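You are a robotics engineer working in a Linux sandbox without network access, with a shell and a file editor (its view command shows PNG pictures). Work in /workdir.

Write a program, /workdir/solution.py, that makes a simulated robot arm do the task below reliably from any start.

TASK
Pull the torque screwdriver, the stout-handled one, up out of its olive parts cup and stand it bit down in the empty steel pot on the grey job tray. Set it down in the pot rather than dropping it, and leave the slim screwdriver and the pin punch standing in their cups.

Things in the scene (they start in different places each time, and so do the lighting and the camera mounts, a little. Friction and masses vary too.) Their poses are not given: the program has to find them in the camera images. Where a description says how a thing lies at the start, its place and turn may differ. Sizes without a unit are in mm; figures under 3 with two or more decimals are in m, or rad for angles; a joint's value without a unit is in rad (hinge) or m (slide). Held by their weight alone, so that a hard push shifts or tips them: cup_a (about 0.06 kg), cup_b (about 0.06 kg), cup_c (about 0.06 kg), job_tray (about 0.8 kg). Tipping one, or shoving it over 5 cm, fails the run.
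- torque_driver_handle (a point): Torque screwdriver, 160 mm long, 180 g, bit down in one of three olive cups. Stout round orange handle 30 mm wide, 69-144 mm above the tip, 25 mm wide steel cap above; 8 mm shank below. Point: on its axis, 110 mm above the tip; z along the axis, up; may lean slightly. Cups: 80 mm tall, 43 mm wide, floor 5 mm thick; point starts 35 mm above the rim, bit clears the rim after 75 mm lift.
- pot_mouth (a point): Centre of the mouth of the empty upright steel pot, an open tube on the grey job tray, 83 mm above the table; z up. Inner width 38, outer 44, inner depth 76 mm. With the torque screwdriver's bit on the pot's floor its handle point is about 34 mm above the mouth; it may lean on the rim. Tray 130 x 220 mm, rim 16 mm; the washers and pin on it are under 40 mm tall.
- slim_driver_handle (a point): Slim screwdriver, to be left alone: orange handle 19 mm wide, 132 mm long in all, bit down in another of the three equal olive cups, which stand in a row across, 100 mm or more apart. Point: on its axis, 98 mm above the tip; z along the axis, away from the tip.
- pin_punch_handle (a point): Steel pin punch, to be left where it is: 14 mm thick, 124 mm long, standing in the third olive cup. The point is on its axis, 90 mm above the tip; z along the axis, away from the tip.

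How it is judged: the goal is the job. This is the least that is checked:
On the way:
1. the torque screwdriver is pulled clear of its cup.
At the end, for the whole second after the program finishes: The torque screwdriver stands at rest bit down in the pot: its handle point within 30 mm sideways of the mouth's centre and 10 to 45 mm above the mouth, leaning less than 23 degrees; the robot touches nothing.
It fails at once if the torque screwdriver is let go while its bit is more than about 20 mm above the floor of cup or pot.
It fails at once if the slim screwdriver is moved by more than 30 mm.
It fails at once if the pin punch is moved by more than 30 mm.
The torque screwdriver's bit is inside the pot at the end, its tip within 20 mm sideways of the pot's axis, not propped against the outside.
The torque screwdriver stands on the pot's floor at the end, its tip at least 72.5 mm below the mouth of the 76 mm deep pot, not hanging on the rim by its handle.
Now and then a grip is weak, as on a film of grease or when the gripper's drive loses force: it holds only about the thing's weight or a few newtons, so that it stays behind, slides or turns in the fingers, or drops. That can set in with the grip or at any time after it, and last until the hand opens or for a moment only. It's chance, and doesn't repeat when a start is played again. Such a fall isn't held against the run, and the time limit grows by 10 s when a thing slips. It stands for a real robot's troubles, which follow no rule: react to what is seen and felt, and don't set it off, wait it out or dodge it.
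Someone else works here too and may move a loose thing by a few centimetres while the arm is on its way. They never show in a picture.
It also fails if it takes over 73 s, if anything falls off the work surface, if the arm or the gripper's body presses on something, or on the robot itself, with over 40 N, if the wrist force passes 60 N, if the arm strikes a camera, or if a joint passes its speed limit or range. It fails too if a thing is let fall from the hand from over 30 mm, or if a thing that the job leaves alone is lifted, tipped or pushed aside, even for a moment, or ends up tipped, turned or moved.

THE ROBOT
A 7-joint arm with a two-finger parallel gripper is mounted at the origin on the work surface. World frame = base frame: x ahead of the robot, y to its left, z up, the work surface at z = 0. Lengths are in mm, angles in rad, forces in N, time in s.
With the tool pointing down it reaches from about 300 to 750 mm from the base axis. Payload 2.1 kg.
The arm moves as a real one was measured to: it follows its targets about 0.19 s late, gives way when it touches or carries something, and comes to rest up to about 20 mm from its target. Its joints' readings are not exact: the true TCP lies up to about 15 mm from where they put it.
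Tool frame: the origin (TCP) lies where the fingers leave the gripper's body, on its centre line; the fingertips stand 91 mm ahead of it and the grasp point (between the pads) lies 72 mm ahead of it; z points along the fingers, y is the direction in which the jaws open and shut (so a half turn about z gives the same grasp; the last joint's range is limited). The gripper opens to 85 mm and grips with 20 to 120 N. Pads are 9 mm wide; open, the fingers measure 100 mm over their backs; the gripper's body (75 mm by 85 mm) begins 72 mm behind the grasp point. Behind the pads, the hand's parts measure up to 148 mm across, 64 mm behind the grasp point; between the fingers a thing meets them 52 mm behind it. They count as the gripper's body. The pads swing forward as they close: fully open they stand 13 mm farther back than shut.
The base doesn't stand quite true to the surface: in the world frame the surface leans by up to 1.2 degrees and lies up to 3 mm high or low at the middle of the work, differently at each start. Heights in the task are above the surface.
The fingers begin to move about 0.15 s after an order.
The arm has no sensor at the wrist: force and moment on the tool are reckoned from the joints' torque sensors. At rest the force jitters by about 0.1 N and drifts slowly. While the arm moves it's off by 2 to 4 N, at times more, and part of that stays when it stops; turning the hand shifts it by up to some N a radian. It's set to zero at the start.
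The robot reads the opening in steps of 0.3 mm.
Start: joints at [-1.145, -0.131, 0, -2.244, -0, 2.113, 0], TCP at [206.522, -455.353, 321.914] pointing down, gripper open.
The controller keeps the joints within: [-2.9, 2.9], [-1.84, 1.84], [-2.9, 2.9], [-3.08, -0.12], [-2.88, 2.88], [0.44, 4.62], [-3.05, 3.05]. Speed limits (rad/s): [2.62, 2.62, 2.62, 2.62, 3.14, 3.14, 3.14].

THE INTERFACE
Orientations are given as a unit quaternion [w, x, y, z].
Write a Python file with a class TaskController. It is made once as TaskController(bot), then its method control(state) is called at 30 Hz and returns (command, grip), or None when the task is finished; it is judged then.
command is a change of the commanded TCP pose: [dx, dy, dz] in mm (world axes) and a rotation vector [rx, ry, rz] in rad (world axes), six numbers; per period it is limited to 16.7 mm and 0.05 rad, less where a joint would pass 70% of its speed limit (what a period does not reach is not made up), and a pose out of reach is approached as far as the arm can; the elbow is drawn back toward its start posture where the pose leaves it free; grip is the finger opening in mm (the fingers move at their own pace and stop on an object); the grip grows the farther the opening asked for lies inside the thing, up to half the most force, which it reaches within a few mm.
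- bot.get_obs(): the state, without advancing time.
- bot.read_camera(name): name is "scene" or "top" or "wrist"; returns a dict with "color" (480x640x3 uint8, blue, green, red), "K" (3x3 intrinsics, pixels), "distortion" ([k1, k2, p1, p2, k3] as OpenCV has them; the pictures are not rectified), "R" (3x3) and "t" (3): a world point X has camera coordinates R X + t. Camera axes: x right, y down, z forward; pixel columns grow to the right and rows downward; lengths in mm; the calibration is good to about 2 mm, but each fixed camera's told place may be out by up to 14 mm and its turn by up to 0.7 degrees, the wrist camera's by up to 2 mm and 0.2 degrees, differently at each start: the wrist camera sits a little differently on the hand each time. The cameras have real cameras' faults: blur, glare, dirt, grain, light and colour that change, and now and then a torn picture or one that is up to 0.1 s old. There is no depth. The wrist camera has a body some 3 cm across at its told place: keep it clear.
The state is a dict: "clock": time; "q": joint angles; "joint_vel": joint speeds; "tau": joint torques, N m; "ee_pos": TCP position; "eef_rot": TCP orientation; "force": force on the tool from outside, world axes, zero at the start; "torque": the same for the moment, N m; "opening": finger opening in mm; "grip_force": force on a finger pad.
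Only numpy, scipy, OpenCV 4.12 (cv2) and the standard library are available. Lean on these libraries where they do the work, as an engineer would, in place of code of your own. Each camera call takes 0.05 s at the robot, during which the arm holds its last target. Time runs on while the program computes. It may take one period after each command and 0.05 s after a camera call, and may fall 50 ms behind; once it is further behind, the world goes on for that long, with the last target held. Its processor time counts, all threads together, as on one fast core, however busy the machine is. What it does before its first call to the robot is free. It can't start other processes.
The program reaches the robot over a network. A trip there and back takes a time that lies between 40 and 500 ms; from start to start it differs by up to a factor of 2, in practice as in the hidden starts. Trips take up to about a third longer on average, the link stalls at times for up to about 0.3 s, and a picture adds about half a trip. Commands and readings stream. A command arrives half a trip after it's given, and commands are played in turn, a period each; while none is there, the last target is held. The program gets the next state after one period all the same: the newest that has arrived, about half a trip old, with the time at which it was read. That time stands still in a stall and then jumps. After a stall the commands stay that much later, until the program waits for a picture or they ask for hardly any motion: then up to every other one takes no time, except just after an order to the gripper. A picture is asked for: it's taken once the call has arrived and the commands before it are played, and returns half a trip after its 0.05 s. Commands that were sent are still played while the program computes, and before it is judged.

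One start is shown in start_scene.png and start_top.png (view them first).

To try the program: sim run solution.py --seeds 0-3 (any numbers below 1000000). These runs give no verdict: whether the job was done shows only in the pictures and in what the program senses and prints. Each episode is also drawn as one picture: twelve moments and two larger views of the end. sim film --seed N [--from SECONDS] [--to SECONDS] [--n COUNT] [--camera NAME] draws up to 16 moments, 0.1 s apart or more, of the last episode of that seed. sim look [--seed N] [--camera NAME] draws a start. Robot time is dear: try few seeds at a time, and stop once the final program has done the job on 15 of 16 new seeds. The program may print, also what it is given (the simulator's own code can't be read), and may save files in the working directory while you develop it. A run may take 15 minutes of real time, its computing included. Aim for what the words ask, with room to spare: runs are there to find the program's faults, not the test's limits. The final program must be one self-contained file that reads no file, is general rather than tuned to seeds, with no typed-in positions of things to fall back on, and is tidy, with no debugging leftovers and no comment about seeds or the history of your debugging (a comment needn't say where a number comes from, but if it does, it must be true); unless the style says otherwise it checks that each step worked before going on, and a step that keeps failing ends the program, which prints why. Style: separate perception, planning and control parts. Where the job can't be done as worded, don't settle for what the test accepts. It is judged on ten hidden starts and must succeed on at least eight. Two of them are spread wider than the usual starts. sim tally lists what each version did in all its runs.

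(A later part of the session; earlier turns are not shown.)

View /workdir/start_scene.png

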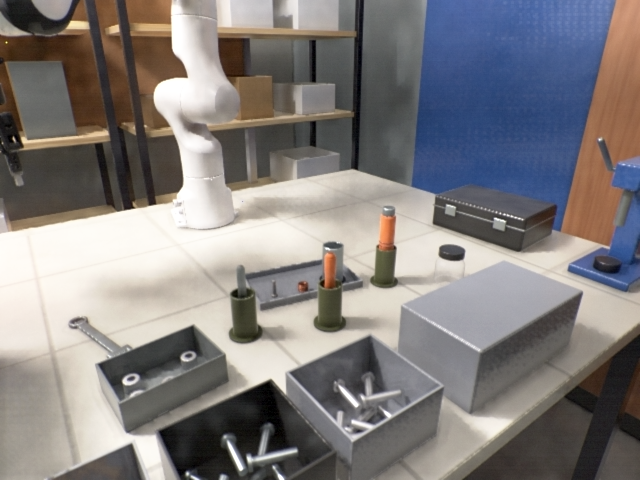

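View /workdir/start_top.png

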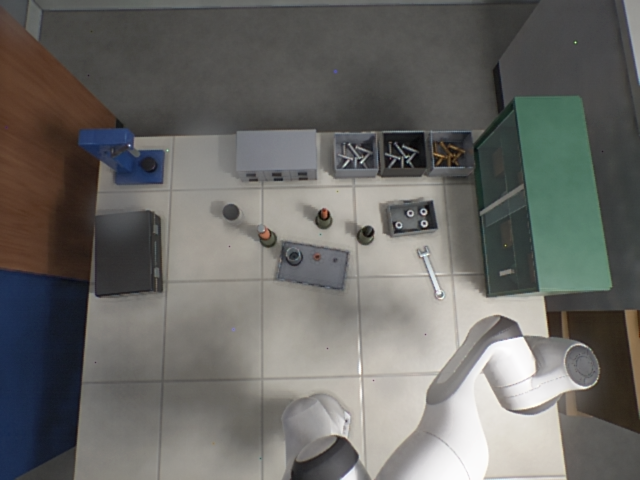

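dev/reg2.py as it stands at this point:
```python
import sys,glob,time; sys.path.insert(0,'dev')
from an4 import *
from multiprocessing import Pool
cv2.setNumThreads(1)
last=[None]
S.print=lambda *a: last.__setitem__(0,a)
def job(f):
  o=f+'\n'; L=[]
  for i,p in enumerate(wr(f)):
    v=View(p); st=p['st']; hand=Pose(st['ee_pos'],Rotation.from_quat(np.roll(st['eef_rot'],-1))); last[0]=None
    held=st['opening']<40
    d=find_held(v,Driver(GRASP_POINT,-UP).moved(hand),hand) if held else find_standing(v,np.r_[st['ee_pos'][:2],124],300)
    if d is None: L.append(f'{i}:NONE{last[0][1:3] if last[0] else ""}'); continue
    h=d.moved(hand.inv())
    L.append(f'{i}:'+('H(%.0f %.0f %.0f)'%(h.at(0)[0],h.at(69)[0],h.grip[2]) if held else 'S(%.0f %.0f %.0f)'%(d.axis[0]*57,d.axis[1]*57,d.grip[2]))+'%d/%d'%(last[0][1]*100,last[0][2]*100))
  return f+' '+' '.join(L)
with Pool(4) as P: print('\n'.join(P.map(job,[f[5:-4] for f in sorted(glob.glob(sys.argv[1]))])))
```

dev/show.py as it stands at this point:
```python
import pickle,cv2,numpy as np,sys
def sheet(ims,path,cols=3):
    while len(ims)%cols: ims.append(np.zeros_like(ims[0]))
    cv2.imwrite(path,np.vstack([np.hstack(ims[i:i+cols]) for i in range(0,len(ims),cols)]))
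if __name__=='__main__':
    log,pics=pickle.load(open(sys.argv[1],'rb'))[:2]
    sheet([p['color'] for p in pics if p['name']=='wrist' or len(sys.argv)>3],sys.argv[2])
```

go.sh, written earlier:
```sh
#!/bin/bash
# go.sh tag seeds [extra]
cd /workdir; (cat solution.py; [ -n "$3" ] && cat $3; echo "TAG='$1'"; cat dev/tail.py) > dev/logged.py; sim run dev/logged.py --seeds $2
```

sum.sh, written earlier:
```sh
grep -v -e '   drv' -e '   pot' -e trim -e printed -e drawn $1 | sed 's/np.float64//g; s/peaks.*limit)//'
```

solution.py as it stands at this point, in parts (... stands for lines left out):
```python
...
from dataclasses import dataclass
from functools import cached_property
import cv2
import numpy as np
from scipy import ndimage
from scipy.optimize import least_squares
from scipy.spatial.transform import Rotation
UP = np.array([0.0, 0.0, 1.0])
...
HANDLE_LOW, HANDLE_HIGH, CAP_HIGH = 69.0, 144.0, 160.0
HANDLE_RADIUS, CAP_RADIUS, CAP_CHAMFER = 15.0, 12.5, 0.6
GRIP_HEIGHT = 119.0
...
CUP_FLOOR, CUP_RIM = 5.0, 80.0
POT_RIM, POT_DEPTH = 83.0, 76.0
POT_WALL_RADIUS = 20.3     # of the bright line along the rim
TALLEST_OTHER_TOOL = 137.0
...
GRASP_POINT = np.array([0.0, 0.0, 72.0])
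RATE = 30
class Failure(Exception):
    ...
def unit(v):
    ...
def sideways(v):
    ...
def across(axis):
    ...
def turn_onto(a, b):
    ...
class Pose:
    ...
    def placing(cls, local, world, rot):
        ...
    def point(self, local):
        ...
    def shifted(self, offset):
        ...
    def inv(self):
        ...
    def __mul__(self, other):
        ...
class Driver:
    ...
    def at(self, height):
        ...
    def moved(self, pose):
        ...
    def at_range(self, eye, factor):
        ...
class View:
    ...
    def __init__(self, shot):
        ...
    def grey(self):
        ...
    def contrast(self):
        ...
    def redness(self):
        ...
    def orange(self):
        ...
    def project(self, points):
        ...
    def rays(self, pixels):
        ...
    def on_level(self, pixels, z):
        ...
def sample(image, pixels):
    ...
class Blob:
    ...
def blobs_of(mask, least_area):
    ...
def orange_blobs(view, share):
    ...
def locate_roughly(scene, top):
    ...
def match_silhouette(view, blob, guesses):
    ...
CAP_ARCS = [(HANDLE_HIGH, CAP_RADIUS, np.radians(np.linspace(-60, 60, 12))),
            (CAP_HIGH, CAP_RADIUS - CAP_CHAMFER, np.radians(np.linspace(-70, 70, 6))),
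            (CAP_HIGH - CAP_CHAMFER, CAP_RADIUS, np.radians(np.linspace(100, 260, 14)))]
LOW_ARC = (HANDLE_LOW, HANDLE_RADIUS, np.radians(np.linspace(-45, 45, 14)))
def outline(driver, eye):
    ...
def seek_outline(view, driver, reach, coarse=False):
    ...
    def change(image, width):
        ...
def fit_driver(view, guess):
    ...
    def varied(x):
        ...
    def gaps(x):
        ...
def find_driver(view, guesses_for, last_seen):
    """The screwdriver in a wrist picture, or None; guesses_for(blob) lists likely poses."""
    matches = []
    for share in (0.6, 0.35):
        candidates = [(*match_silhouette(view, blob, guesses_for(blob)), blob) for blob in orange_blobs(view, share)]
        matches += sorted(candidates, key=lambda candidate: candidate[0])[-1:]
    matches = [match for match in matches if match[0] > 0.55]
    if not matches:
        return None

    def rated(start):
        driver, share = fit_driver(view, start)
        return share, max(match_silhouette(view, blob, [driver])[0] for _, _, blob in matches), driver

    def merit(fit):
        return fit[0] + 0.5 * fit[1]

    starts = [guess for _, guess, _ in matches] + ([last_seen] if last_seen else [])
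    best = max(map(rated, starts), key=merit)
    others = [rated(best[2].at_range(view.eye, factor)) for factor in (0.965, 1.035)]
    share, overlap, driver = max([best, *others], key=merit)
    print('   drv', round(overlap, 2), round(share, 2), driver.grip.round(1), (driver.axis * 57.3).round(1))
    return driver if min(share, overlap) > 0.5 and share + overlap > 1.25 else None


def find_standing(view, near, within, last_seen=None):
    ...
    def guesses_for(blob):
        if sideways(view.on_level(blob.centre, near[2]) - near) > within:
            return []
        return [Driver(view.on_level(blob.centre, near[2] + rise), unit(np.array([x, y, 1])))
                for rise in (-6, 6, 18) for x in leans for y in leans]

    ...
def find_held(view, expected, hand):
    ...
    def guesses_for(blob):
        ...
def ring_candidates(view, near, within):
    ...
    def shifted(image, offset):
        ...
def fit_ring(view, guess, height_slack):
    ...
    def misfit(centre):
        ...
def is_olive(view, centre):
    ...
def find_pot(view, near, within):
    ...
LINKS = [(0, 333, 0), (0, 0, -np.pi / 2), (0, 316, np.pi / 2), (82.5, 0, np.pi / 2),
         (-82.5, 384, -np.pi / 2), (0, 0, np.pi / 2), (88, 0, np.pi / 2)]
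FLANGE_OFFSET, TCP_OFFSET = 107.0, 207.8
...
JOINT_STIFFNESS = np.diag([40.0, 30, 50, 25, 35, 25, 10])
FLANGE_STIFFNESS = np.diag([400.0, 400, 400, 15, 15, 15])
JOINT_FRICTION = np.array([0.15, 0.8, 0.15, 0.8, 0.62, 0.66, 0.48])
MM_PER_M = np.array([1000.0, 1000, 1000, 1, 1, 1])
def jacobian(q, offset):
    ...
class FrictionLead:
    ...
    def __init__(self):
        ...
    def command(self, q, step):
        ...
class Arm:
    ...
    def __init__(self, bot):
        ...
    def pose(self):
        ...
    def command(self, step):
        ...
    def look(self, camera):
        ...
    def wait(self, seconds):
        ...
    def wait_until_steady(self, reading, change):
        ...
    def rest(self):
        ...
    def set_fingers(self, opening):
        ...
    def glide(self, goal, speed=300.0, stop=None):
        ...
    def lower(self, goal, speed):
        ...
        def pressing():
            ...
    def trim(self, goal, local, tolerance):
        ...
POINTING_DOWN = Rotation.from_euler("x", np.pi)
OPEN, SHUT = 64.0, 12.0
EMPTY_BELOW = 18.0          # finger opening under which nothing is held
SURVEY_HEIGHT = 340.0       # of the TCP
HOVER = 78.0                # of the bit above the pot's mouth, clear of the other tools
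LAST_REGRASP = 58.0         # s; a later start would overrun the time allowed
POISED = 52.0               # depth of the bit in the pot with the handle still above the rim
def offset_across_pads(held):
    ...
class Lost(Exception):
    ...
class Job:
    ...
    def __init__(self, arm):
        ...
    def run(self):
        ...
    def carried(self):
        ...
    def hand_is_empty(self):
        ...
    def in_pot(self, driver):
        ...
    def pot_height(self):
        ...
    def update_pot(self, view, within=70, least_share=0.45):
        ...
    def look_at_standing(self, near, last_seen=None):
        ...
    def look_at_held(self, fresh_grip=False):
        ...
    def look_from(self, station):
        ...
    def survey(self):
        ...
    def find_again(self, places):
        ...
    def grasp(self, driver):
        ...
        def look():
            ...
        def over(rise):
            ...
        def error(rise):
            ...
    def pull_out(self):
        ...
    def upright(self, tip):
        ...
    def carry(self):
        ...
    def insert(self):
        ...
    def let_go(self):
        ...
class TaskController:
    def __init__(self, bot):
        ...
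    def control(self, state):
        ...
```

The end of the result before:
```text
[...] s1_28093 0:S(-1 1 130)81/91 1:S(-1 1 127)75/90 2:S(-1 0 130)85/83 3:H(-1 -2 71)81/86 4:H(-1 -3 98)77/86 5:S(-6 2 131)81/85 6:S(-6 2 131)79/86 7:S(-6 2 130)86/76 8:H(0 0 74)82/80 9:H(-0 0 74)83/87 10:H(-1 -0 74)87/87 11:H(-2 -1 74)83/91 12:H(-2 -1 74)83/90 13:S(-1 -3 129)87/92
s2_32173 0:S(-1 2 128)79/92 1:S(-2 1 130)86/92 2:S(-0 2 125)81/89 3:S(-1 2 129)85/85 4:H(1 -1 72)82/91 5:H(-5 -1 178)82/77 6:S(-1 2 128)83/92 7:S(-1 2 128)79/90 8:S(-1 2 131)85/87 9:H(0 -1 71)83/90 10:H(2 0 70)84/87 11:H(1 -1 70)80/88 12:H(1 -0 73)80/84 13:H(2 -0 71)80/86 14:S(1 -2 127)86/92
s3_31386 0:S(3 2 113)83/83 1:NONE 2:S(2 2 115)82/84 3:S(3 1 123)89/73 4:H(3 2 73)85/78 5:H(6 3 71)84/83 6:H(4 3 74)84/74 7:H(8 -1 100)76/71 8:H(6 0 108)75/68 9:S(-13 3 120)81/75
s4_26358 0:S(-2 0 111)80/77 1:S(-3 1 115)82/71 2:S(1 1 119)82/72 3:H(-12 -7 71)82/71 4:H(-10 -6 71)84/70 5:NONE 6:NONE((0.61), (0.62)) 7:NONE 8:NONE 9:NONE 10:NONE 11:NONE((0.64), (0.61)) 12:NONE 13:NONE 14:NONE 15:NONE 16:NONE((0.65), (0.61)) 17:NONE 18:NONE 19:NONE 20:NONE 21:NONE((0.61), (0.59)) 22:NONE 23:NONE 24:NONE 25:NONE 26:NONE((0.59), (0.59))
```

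```bash
cd /workdir; python3 - <<'E'
s=open('solution.py').read()
s=s.replace("for rise in (-6, 6, 18)","for rise in (-12, 0, 12)")
s=s.replace('''    starts = [guess for _, guess, _ in matches] + ([last_seen] if last_seen else [])
''','''    starts = [Driver(view.eye + factor * (guess.grip - view.eye), guess.axis)
              for _, guess, _ in matches for factor in (1.0, 1.04)] + ([last_seen] if last_seen else [])
''')
open('solution.py','w').write(s)
E
python3 dev/reg2.py 'data/[b-z]*_?????.pkl' | sed 's/np.float64//g' | grep -e 27586 -e 31663 -e 30476 -e 26358 -e 29162 -e 31386;  dev/go.sh f 23-30 > log_f.txt; sh dev/sum.sh log_f.txt | grep -v -e '   lower'
```

```text
b_27586 0:S(-0 1 119)82/89 1:S(-0 1 119)79/85 2:S(-1 0 124)81/83 3:H(10 5 85)76/76 4:H(9 5 86)75/77 5:H(7 3 83)77/75 6:H(8 4 83)80/78 7:H(7 3 83)80/79 8:H(9 5 84)81/77 9:S(-2 -6 123)73/89 10:S(-2 -6 115)85/80 11:S(-3 -6 125)85/73 12:S(-3 -7 126)86/78 13:H(-0 0 75)88/77 14:H(-0 0 74)80/82 15:S(-3 3 118)82/75 16:S(-4 2 118)84/83
b_30476 0:S(0 1 126)83/96 1:S(1 1 125)77/94 2:S(0 1 127)84/88 3:H(3 1 69)82/90 4:H(1 -1 69)82/85 5:H(0 -1 69)84/91 6:H(1 -1 69)83/92 7:S(-7 -2 123)67/87 8:S(-8 -2 130)76/93 9:S(-8 -2 130)86/87 10:H(5 2 87)79/88 11:H(2 0 87)80/93 12:S(1 -2 128)81/90 13:S(0 -2 128)73/89 14:S(0 -2 129)85/91 15:S(0 -2 130)88/91 16:H(0 0 72)85/92 17:H(-0 -0 72)86/94
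c_29162 0:S(-0 -0 120)77/80 1:S(-1 -0 120)85/71 2:S(-2 -1 133)89/72 3:S(-0 -0 129)82/68 4:H(1 1 75)82/66 5:H(-1 -1 71)83/76 6:H(-1 -2 71)81/79 7:H(-1 -2 71)84/76 8:H(0 -1 72)85/74 9:S(-6 3 124)87/74
d_31663 0:S(0 0 116)74/86 1:S(1 1 116)75/80 2:S(-1 0 125)79/68 3:H(-13 -8 65)81/79 4:H(-14 -9 65)78/81 5:H(-14 -10 65)80/80 6:H(-15 -9 66)81/80 7:S(-0 -0 126)86/90
e_31663 0:S(0 0 116)74/86 1:S(1 1 115)75/82 2:S(-1 1 125)78/67 3:H(-13 -9 67)78/75 4:H(-12 -7 68)78/82 5:H(-13 -8 68)77/77 6:H(-13 -8 70)79/82 7:H(-13 -8 69)78/80 8:S(-6 2 123)84/87
s3_31386 0:S(3 2 113)83/83 1:NONE 2:S(3 2 115)82/83 3:S(3 1 123)89/74 4:H(3 2 73)85/80 5:H(6 3 71)84/83 6:H(4 3 74)84/75 7:H(8 -1 100)76/71 8:H(6 -0 105)77/74 9:S(-13 3 120)81/74
s4_26358 0:S(-1 0 111)79/77 1:S(-3 1 114)82/72 2:S(1 1 119)82/72 3:H(-12 -7 71)82/71 4:H(-10 -6 72)83/71 5:NONE 6:NONE((0.63), (0.63)) 7:NONE 8:NONE 9:NONE 10:NONE 11:NONE((0.63), (0.6)) 12:NONE 13:NONE 14:NONE 15:NONE 16:NONE((0.65), (0.61)) 17:NONE 18:NONE 19:NONE 20:NONE 21:S(-16 3 120)64/62 22:NONE 23:NONE 24:NONE 25:NONE 26:S(-16 3 151)67/59
seed 23: ran (48.13 s, 2.77 s of it while the program computed)
  : {'wrist_N': 6.88, 'joint_speed': 0.18}
    grasp [126.9 123.5 120.7 131.8] [ 584.1 -160.6  201.1] [-0.4  0.3 72. ]
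    held 25.57 [-1.8 -0.6 70.1] [-1.2 -0.7 71.1] [ -1.3  -0.8 -57.3] [  1.4   1.  190.1] 27.5 57 [-3.1  3.9  0.2]
    held 27.56 [-1.8 -0.5 69.7] [-1.3 -0.6 70.5] [ -2.4  -0.7 -57.2] [  3.7   0.8 189.4] 27.5 57 [-2.6  2.7 -3.1]
    held 32.12 [-2.4 -0.5 68.7] [-1.5 -0.6 70.2] [ -1.8  -1.1 -57.3] [  2.1   1.6 189.1] 27.5 57 [-2.8  2.1 -1.9]
    insert 32.12 False [-6.6  1.9 74.5] [ -4.9   2.3 143.5] [86.  87.5 89.5]
    held 36.32 [-2.9 -0.4 68.3] [-1.8 -0.6 70.3] [ -1.9  -0.5 -57.3] [  2.1   0.5 189.2] 27.5 57 [-4.2  2.5 -1.7]
    insert 36.32 False [  1.5  -2.8 -52.3] [ 1.5 -3.6 16.6] [86.  87.5 89.5]
    held 41.91 [-2.9 -0.3 67.9] [-2.  -0.5 69.6] [ -2.1  -0.5 -57.3] [  2.3   0.7 188.5] 27.5 58 [-4.8  3.7  2.9]
    insert 41.91 True [  1.5   1.6 -80. ] [  0.9   0.5 -11. ] [86.  87.5 89.5]
    final [  3.    0.7 -85.9] [  6.2  -2.4 -17.1]
    The screwdriver stands in the pot.
    saved data/f_24908.pkl
seed 24: ran (49.5 s, 2.83 s of it while the program computed)
  : {'wrist_N': 8.87, 'joint_speed': 0.24}
    grasp [129.5 115.7 119.5] [ 502.8 -249.2  193.2] [-0.3  0.7 72.2]
    held 19.72 [ 0.   0.7 72.8] [-0.1  0.7 72.6] [ -0.3   0.2 -57.3] [  0.5   0.3 191.6] 28.5 59 [ 0.8 -1.1 -0.2]
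    held 21.84 [ 0.4  0.7 72.8] [-0.   0.8 72.1] [ -1.1  -0.  -57.3] [  2.2   0.9 191.1] 28.5 59 [-0.7 -1.8 -3.5]
    held 26.52 [ 0.2  0.8 72.3] [ 0.   0.8 72.1] [ -0.9   0.1 -57.3] [  1.8   0.6 191. ] 28.5 59 [-0.4 -1.1 -0.9]
    insert 26.52 False [-3.4  2.3 81.4] [ -3.    1.4 150.4] [88.6 90.8 80. ]
    held 30.58 [-1.5  0.9 70.5] [-0.2  0.8 72.7] [ -1.2   0.2 -57.3] [  2.2   0.4 191.6] 28.5 59 [-0.4 -0.1 -1.7]
    insert 30.58 False [  1.5  -8.7 -52.7] [ 1.1 -7.5 16.3] [88.6 90.8 80. ]
    held 35.88 [-1.4  1.  70.2] [-0.4  0.8 71.9] [ -1.5   0.3 -57.3] [  2.7   0.3 190.9] 28.5 60 [-2.3 -0.5  2.3]
    insert 35.88 True [  2.3  -2.4 -71. ] [ 0.9 -1.  -2. ] [88.6 90.8 80. ]
    held 38.08 [-1.5  1.  70.5] [-0.6  0.8 72.1] [ -1.3   0.1 -57.3] [  2.    0.7 191. ] 28.5 59 [ 0.7 -1.  -2.8]
    insert 38.08 False [  2.5  -1.5 -58.5] [ 1.7  0.1 10.5] [88.6 90.8 80. ]
    held 43.38 [-1.2  0.9 70.3] [-0.7  0.9 71.1] [ -1.8   0.4 -57.3] [  3.    0.  190.1] 28.5 59 [-1.3 -1.6 -0.2]
    insert 43.38 True [  0.5  -2.7 -70.1] [-1.2 -1.5 -1.2] [88.6 90.8 80. ]
    final [ -0.   -3.1 -70.8] [-1.3  2.5 -2. ]
    The screwdriver stands in the pot.
    saved data/f_29554.pkl
seed 25: ran (34.81 s, 2.31 s of it while the program computed)
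  : {'wrist_N': 7.16, 'joint_speed': 0.38}
    grasp [123.3 118.4 123.7] [703.2 120.  194.1] [ 0.4 -0.1 71.2]
    held 15.37 [-1.3  1.  69.9] [-0.6  0.9 71.3] [ -1.5   0.2 -57.3] [  2.5   0.5 190.2] 27.7 59 [-1.6  0.6  1.3]
    held 17.23 [-1.5  1.  69.5] [-0.8  0.9 70.8] [ -2.3   0.2 -57.3] [  3.9   0.4 189.7] 27.7 59 [-0.5 -0.  -2.1]
    held 20.55 [-1.5  0.9 69.5] [-0.9  0.8 70.5] [ -1.8   0.5 -57.3] [  2.8  -0.3 189.4] 27.7 59 [-0.7  1.4 -1. ]
    insert 20.55 False [-5.5  3.  73.3] [ -3.9   2.6 142.3] [82.4 81.2 86.  82.8]
    held 24.33 [-1.8  1.1 69.5] [-1.1  0.9 70.8] [ -1.8   0.2 -57.3] [  2.6   0.5 189.8] 27.7 59 [-0.9  0.2  1. ]
    insert 24.33 False [  0.6  -2.2 -52.8] [ 0.4 -2.7 16.2] [82.4 81.2 86.  82.8]
    held 28.98 [-1.3  0.9 69.8] [-1.1  0.9 70. ] [ -2.3   0.4 -57.3] [  3.7  -0.  188.9] 27.7 59 [-1.1  0.4  2.7]
    insert 28.98 True [  3.3   1.7 -74.1] [ 1.9  0.9 -5.1] [82.4 81.2 86.  82.8]
    final [  7.5   2.8 -81.1] [  1.9  -2.1 -12.5]
    The screwdriver stands in the pot.
    saved data/f_25094.pkl
seed 26: ran (38.18 s, 2.12 s of it while the program computed)
  : {'wrist_N': 7.05, 'joint_speed': 0.24}
    grasp [120.7 127.1 125.8] [633.5  14.  198.6] [ 0.2 -0.2 73.6]
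    held 16.29 [-1.3 -0.1 71.7] [-0.6 -0.2 72.9] [  0.7   0.9 -57.3] [ -2.2  -2.1 191.9] 28.0 59 [ 0.3  1.  -2.5]
    held 18.41 [-1.2 -0.3 72.2] [-0.7 -0.3 73.1] [  0.9   0.7 -57.3] [ -2.6  -1.8 192.1] 28.0 59 [ 0.3  1.3 -4.3]
    held 22.1 [-1.  -0.2 72.7] [-0.7 -0.3 73.1] [  1.2   0.6 -57.3] [ -3.1  -1.4 192.1] 28.0 59 [ 0.9  0.9 -3.1]
    insert 22.1 False [-5.1 -1.1 75.6] [ -3.9  -0.8 144.6] [79.8 79.8 80.1 85.1]
    held 26.37 [-1.1 -0.3 72.3] [-0.7 -0.3 73. ] [  0.9   0.8 -57.3] [ -2.7  -1.9 192. ] 28.0 59 [-0.7  1.  -1.6]
    insert 26.37 False [  2.8  -2.9 -52.8] [ 2.3 -3.7 16.2] [79.8 79.8 80.1 85.1]
    held 31.74 [-1.4 -0.2 71.5] [-0.8 -0.3 72.5] [  0.6   0.6 -57.3] [ -2.1  -1.7 191.5] 28.0 59 [-1.2 -0.3  0.2]
    insert 31.74 True [  3.    1.6 -75.2] [ 1.5  0.8 -6.2] [79.8 79.8 80.1 85.1]
    final [  5.2   0.3 -80.2] [  3.3  -4.2 -11.3]
    The screwdriver stands in the pot.
    saved data/f_27112.pkl
seed 27: ran (41.15 s, 2.69 s of it while the program computed)
  : {'wrist_N': 7.69, 'joint_speed': 0.36}
    grasp [122.3 123.  116.7 129.4] [656.6 -52.5 195.2] [-0.6 -0.1 68.6]
    held 19.88 [-2.3 -1.2 66. ] [-1.6 -1.3 67.4] [  0.2   0.2 -57.3] [ -1.9  -1.8 186.4] 28.0 59 [-1.3  2.8  1.3]
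    held 21.88 [-2.1 -1.3 66.6] [-1.7 -1.4 67.3] [  0.1   0.1 -57.3] [ -1.9  -1.6 186.3] 28.0 59 [ 0.3  3.7 -3.4]
    held 25.62 [-3.8 -1.3 61.9] [-1.9 -1.7 65. ] [  0.6  -0.6 -57.3] [ -3.1  -0.5 184. ] 28.0 59 [ 0.2  3.3 -1.5]
    insert 25.62 False [-7.3 -6.3 75.9] [ -5.9  -4.7 144.8] [81.3 87.5 87.3]
    held 29.85 [-4.1 -1.3 63. ] [-2.4 -1.6 65.9] [ -0.2  -0.4 -57.3] [ -1.9  -0.7 184.9] 28.0 59 [-1.   2.7 -0.9]
    insert 29.85 False [  3.6   0.8 -54.1] [ 2.4 -0.1 14.9] [81.3 87.5 87.3]
    held 35.04 [-2.1 -1.4 65.3] [-2.3 -1.4 65. ] [  0.1  -0.  -57.3] [ -2.6  -1.3 184. ] 28.0 59 [-2.6  2.   1.4]
    insert 35.04 True [  1.8   1.3 -76. ] [ 0.6 -0.2 -7. ] [81.3 87.5 87.3]
    final [  6.1   1.  -86.4] [  5.3   0.4 -17.5]
    The screwdriver stands in the pot.
    saved data/f_25842.pkl
seed 28: ran (25.55 s, 2.01 s of it while the program computed)
  : {'wrist_N': 3.64, 'joint_speed': 0.24}
    grasp [123.7 126.3 129.6] [608.   -5.6 199.9] [ 0.3 -1.  72. ]
    held 19.18 [ 0.7 -0.9 71.3] [ 0.5 -0.9 71. ] [ -1.2   1.6 -57.3] [  3.   -4.2 189.9] 28.0 59 [ 0.8  2.  -1. ]
    Stopped: something is between the fingers, but it isn't seen to be the screwdriver
    saved data/f_29807.pkl
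seed 29: ran (44.43 s, 2.37 s of it while the program computed)
  : {'wrist_N': 6.25, 'joint_speed': 0.22}
    grasp [123.9 125.  125.8 129.7] [ 478.8 -138.1  199.8] [ 0.4 -0.9 72. ]
    held 21.68 [-1.1 -0.6 69.5] [-0.5 -0.7 70.6] [ -1.   -0.1 -57.3] [  1.6  -0.6 189.6] 28.0 59 [-2.5  0.2 -0.2]
    held 23.75 [-1.3 -0.6 69.3] [-0.6 -0.7 70.4] [ -0.9  -0.  -57.3] [  1.2  -0.6 189.4] 28.0 59 [-3.4  0.9 -3.8]
    held 27.98 [-1.2 -0.6 69.4] [-0.7 -0.7 70.3] [ -0.9   0.1 -57.3] [  1.1  -0.9 189.3] 28.0 59 [-3.4  0.6 -2.2]
    insert 27.98 False [-9.1 -2.4 74.1] [ -9.1  -3.3 143.1] [82.4 88.8]
    held 32.33 [-1.4 -0.6 69.1] [-0.8 -0.7 70.1] [ -0.9   0.3 -57.3] [  1.   -1.2 189.1] 28.0 59 [-3.8  0.7 -0.9]
    insert 32.33 False [  4.   -2.5 -51.5] [ 4.5 -3.  17.5] [82.4 88.8]
    held 37.77 [-1.3 -0.5 69.1] [-0.9 -0.6 69.8] [ -1.    0.3 -57.3] [  1.2  -1.3 188.8] 28.0 59 [-3.8  0.6  2.4]
    insert 37.77 True [  1.6   0.1 -80.3] [  1.6  -0.6 -11.3] [82.4 88.8]
    final [  3.    0.3 -82.5] [  5.4  -2.2 -13.6]
    The screwdriver stands in the pot.
    saved data/f_25679.pkl
seed 30: ran (42.71 s, 2.17 s of it while the program computed)
  : {'wrist_N': 7.19, 'joint_speed': 0.45}
    grasp [123.9 124.6 125.2] [701.1 117.1 196.2] [ 0.5 -0.2 71.3]
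    held 17.23 [-2.3 -0.1 68.9] [-1.1 -0.3 71. ] [  0.   -0.2 -57.3] [ -1.1   0.  190. ] 28.0 59 [-2.5 -0.6 -0.1]
    held 19.26 [-2.  -0.1 68.7] [-1.3 -0.2 70. ] [ -0.9   0.1 -57.3] [  0.6  -0.4 189. ] 28.0 59 [-1.6 -1.9 -2.7]
    held 23.16 [-2.  -0.2 68.6] [-1.4 -0.3 69.6] [ -0.9   0.3 -57.3] [  0.5  -0.9 188.6] 28.0 59 [-1.  -0.4 -0.9]
    insert 23.16 False [-3.9  7.4 75.8] [ -2.8   6.3 144.8] [81.3 85.1]
    held 27.3 [-1.8 -0.2 69.1] [-1.4 -0.3 69.7] [ -0.8   0.2 -57.3] [  0.3  -0.7 188.7] 28.0 59 [-1.8 -0.7 -0.5]
    insert 27.3 False [  2.   -1.2 -53.6] [ 1.9 -1.5 15.4] [81.3 85.1]
    held 36.02 [-1.7 -0.3 69.1] [-1.5 -0.3 69.5] [ -0.7   0.  -57.3] [ 1.000e-01 -4.000e-01  1.885e+02] 28.0 59 [-1.9 -0.1  1.5]
    insert 36.02 True [  1.    0.  -78.9] [ 0.7 -0.2 -9.9] [81.3 85.1]
    final [  2.    0.4 -80.1] [  3.6  -2.8 -11.2]
    The screwdriver stands in the pot.
    saved data/f_30785.pkl
8 run
```

```bash
cd /workdir; awk '/^seed (23|24|28|29|30): ran/{f=1} /^seed (25|26|27): ran/{f=0} f' log_f.txt | grep -v -e held -e insert -e final; python3 dev/show.py data/f_29807.pkl pics/a.png; python3 - <<'E'
import pickle
log=pickle.load(open('data/f_29807.pkl','rb'))[0]
for l in log[-48::2]: print(round(l['clock'],2),l['ee_pos'].round(1),l['opening'],round(l['grip_force'],1),l['force'].round(1))
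E
```

View /workdir/pics/a.png

```text
seed 23: ran (48.13 s, 2.77 s of it while the program computed)
  peaks (forces smoothed over 0.04 s; joint_speed as a share of its limit): {'wrist_N': 6.88, 'joint_speed': 0.18}
  printed:
       drv 0.82 0.83 [ 585.9 -167.2  120.4] [ 1.8  1.4 57.3]
       pot [(594.0, -338.1, 81.7, 0.19), (610.8, 50.0, 82.3, 0.21)]
       pot [(417.0, 202.8, 82.1, 0.44), (765.3, 211.3, 83.2, 0.18)]
       pot [(418.1, 205.3, 86.0, 1.0), (709.3, 496.7, 83.3, 0.15)]
       pot [(418.1, 205.4, 86.0, 1.0), (439.9, 220.4, 87.2, 0.24)]
       drv 0.83 0.89 [ 582.  -164.5  123.5] [ 1.3  2.8 57.2]
       pot []
       drv 0.82 0.85 [ 583.2 -165.2  120.7] [ 1.7  2.  57.2]
       pot []
       lower 20.43 [-1.4  0.2 -1.9] -0.4
       drv 0.84 0.86 [ 580.7 -163.   131.8] [ 0.2  2.  57.3]
       pot []
       trim 21.22 [1.  1.5 3.2] [-0.4 -0.6  0.4]
       trim 22.57 [-1.3  0.1 -0.8] [-0.4 -0.4  0.2]
       trim 23.78 [-0.4 -0.3  0. ] [-0.5 -0.5  0.2]
    grasp [126.9 123.5 120.7 131.8] [ 584.1 -160.6  201.1] [-0.4  0.3 72. ]
       drv 0.84 0.84 [ 580.4 -161.5  131.5] [-0.3  2.2 57.3]
       drv 0.81 0.77 [ 579.5 -158.8  238.7] [-1.4  2.3 57.2]
       pot []
       drv 0.79 0.76 [413.8 207.  283.7] [ 1.1  0.4 57.3]
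       pot [(418.3, 204.9, 87.5, 0.93), (400.1, 210.8, 85.3, 0.21)]
       lower 35.49 [-1.4 -2.1 -0.4] 0.7
       drv 0.77 0.85 [415.1 202.8 157.5] [-0.4 -0.9 57.3]
       pot [(415.1, 207.2, 88.2, 0.6), (402.1, 226.2, 91.1, 0.1)]
       trim 36.32 [-1.5  3.6 -3.6] [-0.7  0.1 -0.1]
       trim 37.75 [ 0.8 -0.7 -0.7] [-0.7  0.1  0.4]
       lower 40.02 [ 0.5 -0.   6.2] 4.4
       drv 0.77 0.76 [413.6 207.4 129.4] [-0.8 -1.  57.3]
       pot [(414.3, 207.5, 88.6, 0.47), (427.2, 206.2, 100.8, 0.29)]
       drv 0.87 0.87 [425.  202.4 121.5] [ 2.7 -2.6 57.2]
       pot [(416.1, 207.0, 89.6, 0.68), (428.5, 168.6, 89.2, 0.24)]
    The screwdriver stands in the pot.
    saved data/f_24908.pkl
seed 24: ran (49.5 s, 2.83 s of it while the program computed)
  peaks (forces smoothed over 0.04 s; joint_speed as a share of its limit): {'wrist_N': 8.87, 'joint_speed': 0.24}
  printed:
       drv 0.8 0.88 [ 504.4 -255.5  115. ] [ 1.2 -0.4 57.3]
       pot [(604.6, -76.6, 103.7, 0.33), (706.6, -337.0, 83.4, 0.18)]
       pot [(558.7, 148.1, 88.6, 1.0), (799.2, -236.6, 97.4, 0.26)]
       pot [(558.7, 148.1, 88.6, 1.0), (578.3, 165.0, 89.5, 0.08)]
       drv 0.82 0.85 [ 502.9 -252.4  115.7] [ 1.2  0.6 57.3]
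       pot []
       lower 14.69 [ 5.7 -2.7 -0.9] -0.5
       drv 0.86 0.78 [ 502.5 -250.3  119.5] [ 0.5  0.3 57.3]
       pot []
       trim 15.54 [-4.2  5.2 -5.4] [ 0.3 -0.5  0. ]
       trim 16.91 [-1.4  0.7 -0.9] [ 0.2 -0.4 -0.1]
       trim 18.02 [-0.3 -0.7 -0.2] [ 0.2 -0.4 -0.1]
    grasp [129.5 115.7 119.5] [ 502.8 -249.2  193.2] [-0.3  0.7 72.2]
       drv 0.84 0.81 [ 502.  -250.2  120.7] [ 0.3  0.3 57.3]
       drv 0.8 0.83 [ 502.7 -249.4  227.9] [-0.6  0.3 57.3]
       pot []
       drv 0.82 0.78 [558.1 149.5 283.1] [ 0.4 -0.7 57.3]
       pot [(559.0, 148.7, 90.8, 0.94), (552.2, 109.7, 80.2, 0.19)]
       lower 29.83 [-0.8 -1.4 -0.1] -0.6
       drv 0.81 0.86 [558.6 145.7 151.3] [-0.8  1.  57.3]
       pot [(556.4, 151.3, 92.5, 0.56), (535.9, 129.1, 82.6, 0.08)]
       trim 30.58 [-1.1  7.5 -3.3] [ 1.   0.4 -0. ]
       trim 31.99 [ 0.6 -1.  -0.9] [ 1.   0.4 -0.2]
       lower 33.97 [ 0.7 -1.1 15. ] 9.8
       drv 0.8 0.82 [558.1 153.  132.6] [-1.5  1.2 57.3]
       pot [(560.8, 154.0, 77.5, 0.43), (532.8, 131.6, 82.4, 0.11)]
       drv 0.8 0.84 [559.1 153.5 144.9] [-0.9  1.4 57.3]
       pot [(556.0, 151.7, 93.3, 0.49), (535.7, 131.3, 81.8, 0.12)]
       trim 38.08 [-1.7 -0.1  2.5] [1.3 0.7 0. ]
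       trim 39.38 [-0.6 -0.2  1. ] [1.3 0.6 0.1]
       lower 41.36 [-2.3 -0.9 15.6] 8.8
       drv 0.8 0.82 [556.5 152.6 132.6] [-1.5  1.1 57.3]
       pot [(560.6, 153.9, 78.6, 0.46), (542.7, 131.3, 75.9, 0.14)]
       drv 0.82 0.87 [558.6 157.9 130.8] [-1.1  4.6 57.1]
       pot [(557.5, 150.8, 91.7, 0.49), (640.8, 74.1, 75.6, 0.18)]
    The screwdriver stands in the pot.
    saved data/f_29554.pkl
seed 28: ran (25.55 s, 2.01 s of it while the program computed)
  peaks (forces smoothed over 0.04 s; joint_speed as a share of its limit): {'wrist_N': 3.64, 'joint_speed': 0.24}
  printed:
       pot [(439.1, -9.1, 82.5, 0.99), (816.2, -321.9, 81.8, 0.26)]
       pot [(439.2, -9.1, 82.8, 0.97), (457.9, -44.1, 83.4, 0.11)]
       drv 0.85 0.89 [612.7  -6.9 125.5] [-1.   1.4 57.3]
       drv 0.66 0.75 [614.3  -6.5 126.3] [-3.9  1.1 57.2]
       pot [(438.2, -7.7, 82.8, 0.58), (473.7, 11.5, 83.5, 0.21)]
       lower 12.96 [ 4.9 -1.7  0.7] 1.2
       drv 0.89 0.63 [614.   -4.3 129.6] [-5.5  0.3 57. ]
       pot [(455.5, -10.0, 83.6, 0.15), (495.3, -56.5, 82.8, 0.18)]
       trim 13.64 [-4.7  5.1 -1.4] [ 1.6 -1.5  0. ]
       trim 15.3 [-1.3 -0.2 -0.5] [ 1.7 -1.5 -0.5]
       trim 16.5 [ 0.2 -5.5  0. ] [-0.9 -0.1  0.3]
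       trim 17.58 [0.3 1.  0.1] [-0.7 -0.1  0.4]
    grasp [123.7 126.3 129.6] [608.   -5.6 199.9] [ 0.3 -1.  72. ]
       drv 0.73 0.6 [615.3  -4.6 129.3] [-6.3 -1.9 56.9]
       drv 0.55 0.7 [598.   -9.5 237.9] [-1.6 -0.  57.3]
       drv 0.54 0.68 [597.4  -9.5 237.7] [-1.7  0.3 57.3]
       drv 0.55 0.67 [597.8  -9.4 237.2] [-1.5  0.2 57.3]
       drv 0.55 0.69 [597.6  -9.5 237.6] [-1.6 -0.3 57.3]
    Stopped: something is between the fingers, but it isn't seen to be the screwdriver
    saved data/f_29807.pkl
seed 29: ran (44.43 s, 2.37 s of it while the program computed)
  peaks (forces smoothed over 0.04 s; joint_speed as a share of its limit): {'wrist_N': 6.25, 'joint_speed': 0.22}
  printed:
       drv 0.85 0.91 [ 480.8 -144.5  124. ] [ 0.8  2.2 57.3]
       pot [(423.5, 167.5, 78.3, 0.81), (636.3, -353.8, 78.9, 0.29)]
       pot [(423.5, 167.5, 78.4, 0.76), (440.1, 138.7, 85.9, 0.11)]
       drv 0.82 0.87 [ 478.4 -142.3  125. ] [ 0.5  2.8 57.2]
       pot [(406.0, 81.1, 83.7, 0.19)]
       drv 0.85 0.88 [ 478.9 -142.4  125.8] [ 0.3  2.2 57.3]
       pot []
       lower 13.74 [-0.9 -1.  -0.9] -1.0
       drv 0.89 0.86 [ 477.8 -140.2  129.7] [ 0.   2.1 57.3]
       pot []
       trim 14.76 [ 0.1  3.2 -0.1] [0.1 0.1 0.2]
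       trim 16.12 [-1.2 -1.4 -0.1] [ 0.1  0.1 -0.1]
       trim 17.36 [0.3 1.6 0.3] [0.1 0.  0.2]
       trim 18.61 [-0.5 -1.3 -0. ] [ 0.1  0.1 -0.1]
    grasp [123.9 125.  125.8 129.7] [ 478.8 -138.1  199.8] [ 0.4 -0.9 72. ]
       drv 0.83 0.87 [ 476.9 -140.   130.7] [-0.9  2.3 57.2]
       drv 0.87 0.86 [ 476.  -137.1  236. ] [-0.8  2.7 57.2]
       pot [(409.7, 87.9, 75.4, 0.11), (331.3, 87.4, 82.2, 0.25)]
       drv 0.82 0.83 [416.7 166.7 280.3] [-0.2 -0.6 57.3]
       pot [(427.2, 171.7, 82.4, 0.96), (339.6, 100.0, 98.4, 0.14)]
       lower 31.38 [ 3.2 -1.3  0.2] 0.9
       drv 0.82 0.85 [428.1 170.4 155.3] [ 0.2 -0.5 57.3]
       pot [(425.0, 174.5, 82.2, 0.61), (441.2, 171.9, 81.4, 0.25)]
       trim 32.33 [-4.5  3.  -4.5] [-0.4 -0.4  0. ]
       trim 33.73 [ 0.4 -0.7 -0. ] [-0.4 -0.4 -0.1]
       lower 35.77 [ 0.4 -0.8  6.5] 3.5
       drv 0.8 0.86 [424.1 173.4 126.2] [-0.1 -0.7 57.3]
       pot [(424.4, 175.1, 82.7, 0.65), (396.1, 170.1, 96.6, 0.15)]
       drv 0.9 0.89 [432.  169.8 123.2] [ 2.  -2.1 57.2]
       pot [(426.6, 174.4, 82.2, 0.51), (492.6, 100.2, 94.4, 0.25)]
    The screwdriver stands in the pot.
    saved data/f_25679.pkl
seed 30: ran (42.71 s, 2.17 s of it while the program computed)
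  peaks (forces smoothed over 0.04 s; joint_speed as a share of its limit): {'wrist_N': 7.19, 'joint_speed': 0.45}
  printed:
       drv 0.77 0.9 [705.4 111.1 120.9] [-1.1  1.3 57.3]
       pot [(465.3, 72.0, 83.7, 0.57), (828.6, -102.8, 85.4, 0.31)]
       pot [(465.5, 72.1, 84.4, 0.57), (485.6, 101.1, 84.8, 0.19)]
       drv 0.78 0.88 [702.  112.7 124.6] [-1.   1.8 57.3]
       pot [(514.7, 72.7, 83.7, 0.11)]
       lower 11.9 [-1.7 -0.3 -1.3] 0.7
       drv 0.87 0.81 [702.4 114.7 125.2] [-0.   1.7 57.3]
       pot []
       trim 12.78 [ 2.4  2.2 -2. ] [ 0.3  0.7 -0.1]
       trim 14.16 [ 1.3  0.2 -3.5] [ 0.3  0.9 -0.1]
       trim 15.33 [0.5 0.2 0.7] [0.3 0.8 0.1]
    grasp [123.9 124.6 125.2] [701.1 117.1 196.2] [ 0.5 -0.2 71.3]
       drv 0.83 0.83 [701.1 115.4 127.9] [-1.3  2.1 57.2]
       drv 0.8 0.84 [701.4 121.  225.6] [-1.6  1.2 57.3]
       pot []
       drv 0.78 0.85 [462.5  76.6 279.5] [ 0.7 -0.9 57.3]
       pot [(465.4, 71.0, 81.3, 0.93), (483.3, 110.6, 62.1, 0.21)]
       lower 26.51 [-0.3  1.  -1.4] 0.7
       drv 0.78 0.87 [464.7  72.5 149.7] [-0.2 -0.3 57.3]
       pot [(462.6, 74.2, 85.6, 0.49), (449.6, 88.3, 84.1, 0.12)]
       trim 27.3 [-1.9  1.5 -2.4] [-0.3  0.1  0. ]
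       trim 28.68 [-0.3  1.7 -0.2] [-0.3  0.1  0. ]
       trim 29.9 [-0.3  1.7 -0.2] [-0.3  0.1  0.1]
       trim 31.03 [-0.2  1.7 -0. ] [-0.3  0.1  0.2]
       lower 34.13 [-0.3  0.1  7.8] 6.4
       drv 0.79 0.86 [462.9  74.4 124.3] [-0.4 -0.1 57.3]
       pot [(468.0, 73.8, 70.2, 0.46), (441.0, 95.6, 83.6, 0.14)]
       drv 0.87 0.89 [468.7  68.4 122.6] [ 1.4 -2.7 57.2]
       pot [(461.7, 73.0, 89.8, 0.49), (546.4, -7.8, 79.8, 0.18)]
    The screwdriver stands in the pot.
    saved data/f_30785.pkl
seed 23 drawn, picture: /workdir/pics/film_39_23.png
seed 24 drawn, picture: /workdir/pics/film_39_24.png
seed 25 drawn, picture: /workdir/pics/film_39_25.png
seed 26 drawn, picture: /workdir/pics/film_39_26.png
seed 27 drawn, picture: /workdir/pics/film_39_27.png
seed 28 drawn, picture: /workdir/pics/film_39_28.png
seed 29 drawn, picture: /workdir/pics/film_39_29.png
seed 30 drawn, picture: /workdir/pics/film_39_30.png
8 run
18.11 [608.   -5.5 199.8] 63.888 0.0 [0.2 2.  0.7]
18.15 [608.1  -5.5 199.9] 63.888 0.0 [0.3 1.7 0.8]
18.15 [608.1  -5.5 199.9] 63.888 0.0 [0.3 1.7 0.8]
18.21 [608.   -5.6 199.8] 63.36 0.0 [0.3 1.9 0.5]
18.27 [608.   -5.6 199.8] 54.384 0.0 [0.2 1.8 0.5]
18.4 [608.   -5.5 199.8] 35.64000000000001 0.0 [0.4 1.7 0.7]
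18.5 [608.2  -5.8 200.3] 27.984 59.0 [ 1.1  1.8 -1.6]
18.57 [608.1  -5.9 200.2] 27.984 59.1 [ 0.6  2.1 -0.8]
19.43 [608.1  -5.9 200.2] 27.984 59.1 [ 0.8  2.  -1.1]
19.52 [608.1  -5.9 200.2] 27.984 59.1 [ 0.8  2.  -1.1]
19.59 [608.1  -5.9 200.2] 27.984 59.1 [ 0.8  1.9 -1.1]
19.66 [608.1  -5.9 200.2] 27.984 59.1 [ 0.7  1.8 -0.9]
19.73 [608.1  -5.9 200.2] 27.984 59.1 [ 0.6  1.9 -1.1]
19.79 [608.1  -5.9 200.2] 27.984 59.1 [ 0.6  1.7 -1. ]
19.83 [608.1  -5.9 200.2] 27.984 59.1 [ 0.7  1.9 -1. ]
19.9 [608.1  -5.9 200.2] 27.984 59.1 [ 0.7  1.8 -1. ]
19.99 [608.1  -5.9 200.2] 27.984 59.1 [ 0.7  2.  -1.2]
20.06 [608.   -5.9 200.5] 27.984 59.1 [ 1.3  2.1 -2.7]
20.1 [607.6  -5.9 201. ] 27.984 59.0 [ 1.1  2.  -3.5]
20.17 [606.8  -6.1 203.8] 27.984 59.0 [ 0.7  1.  -4.2]
20.26 [606.2  -6.5 212.9] 27.984 59.1 [ 0.9  0.9 -3.9]
20.32 [605.9  -6.9 223.5] 27.984 59.1 [-0.9  0.9 -4.2]
20.38 [605.5  -7.3 233.1] 27.984 59.0 [-0.2  0.5 -4.2]
20.44 [604.6  -7.7 247.3] 27.984 59.0 [-0.2  0.7 -3.6]
```

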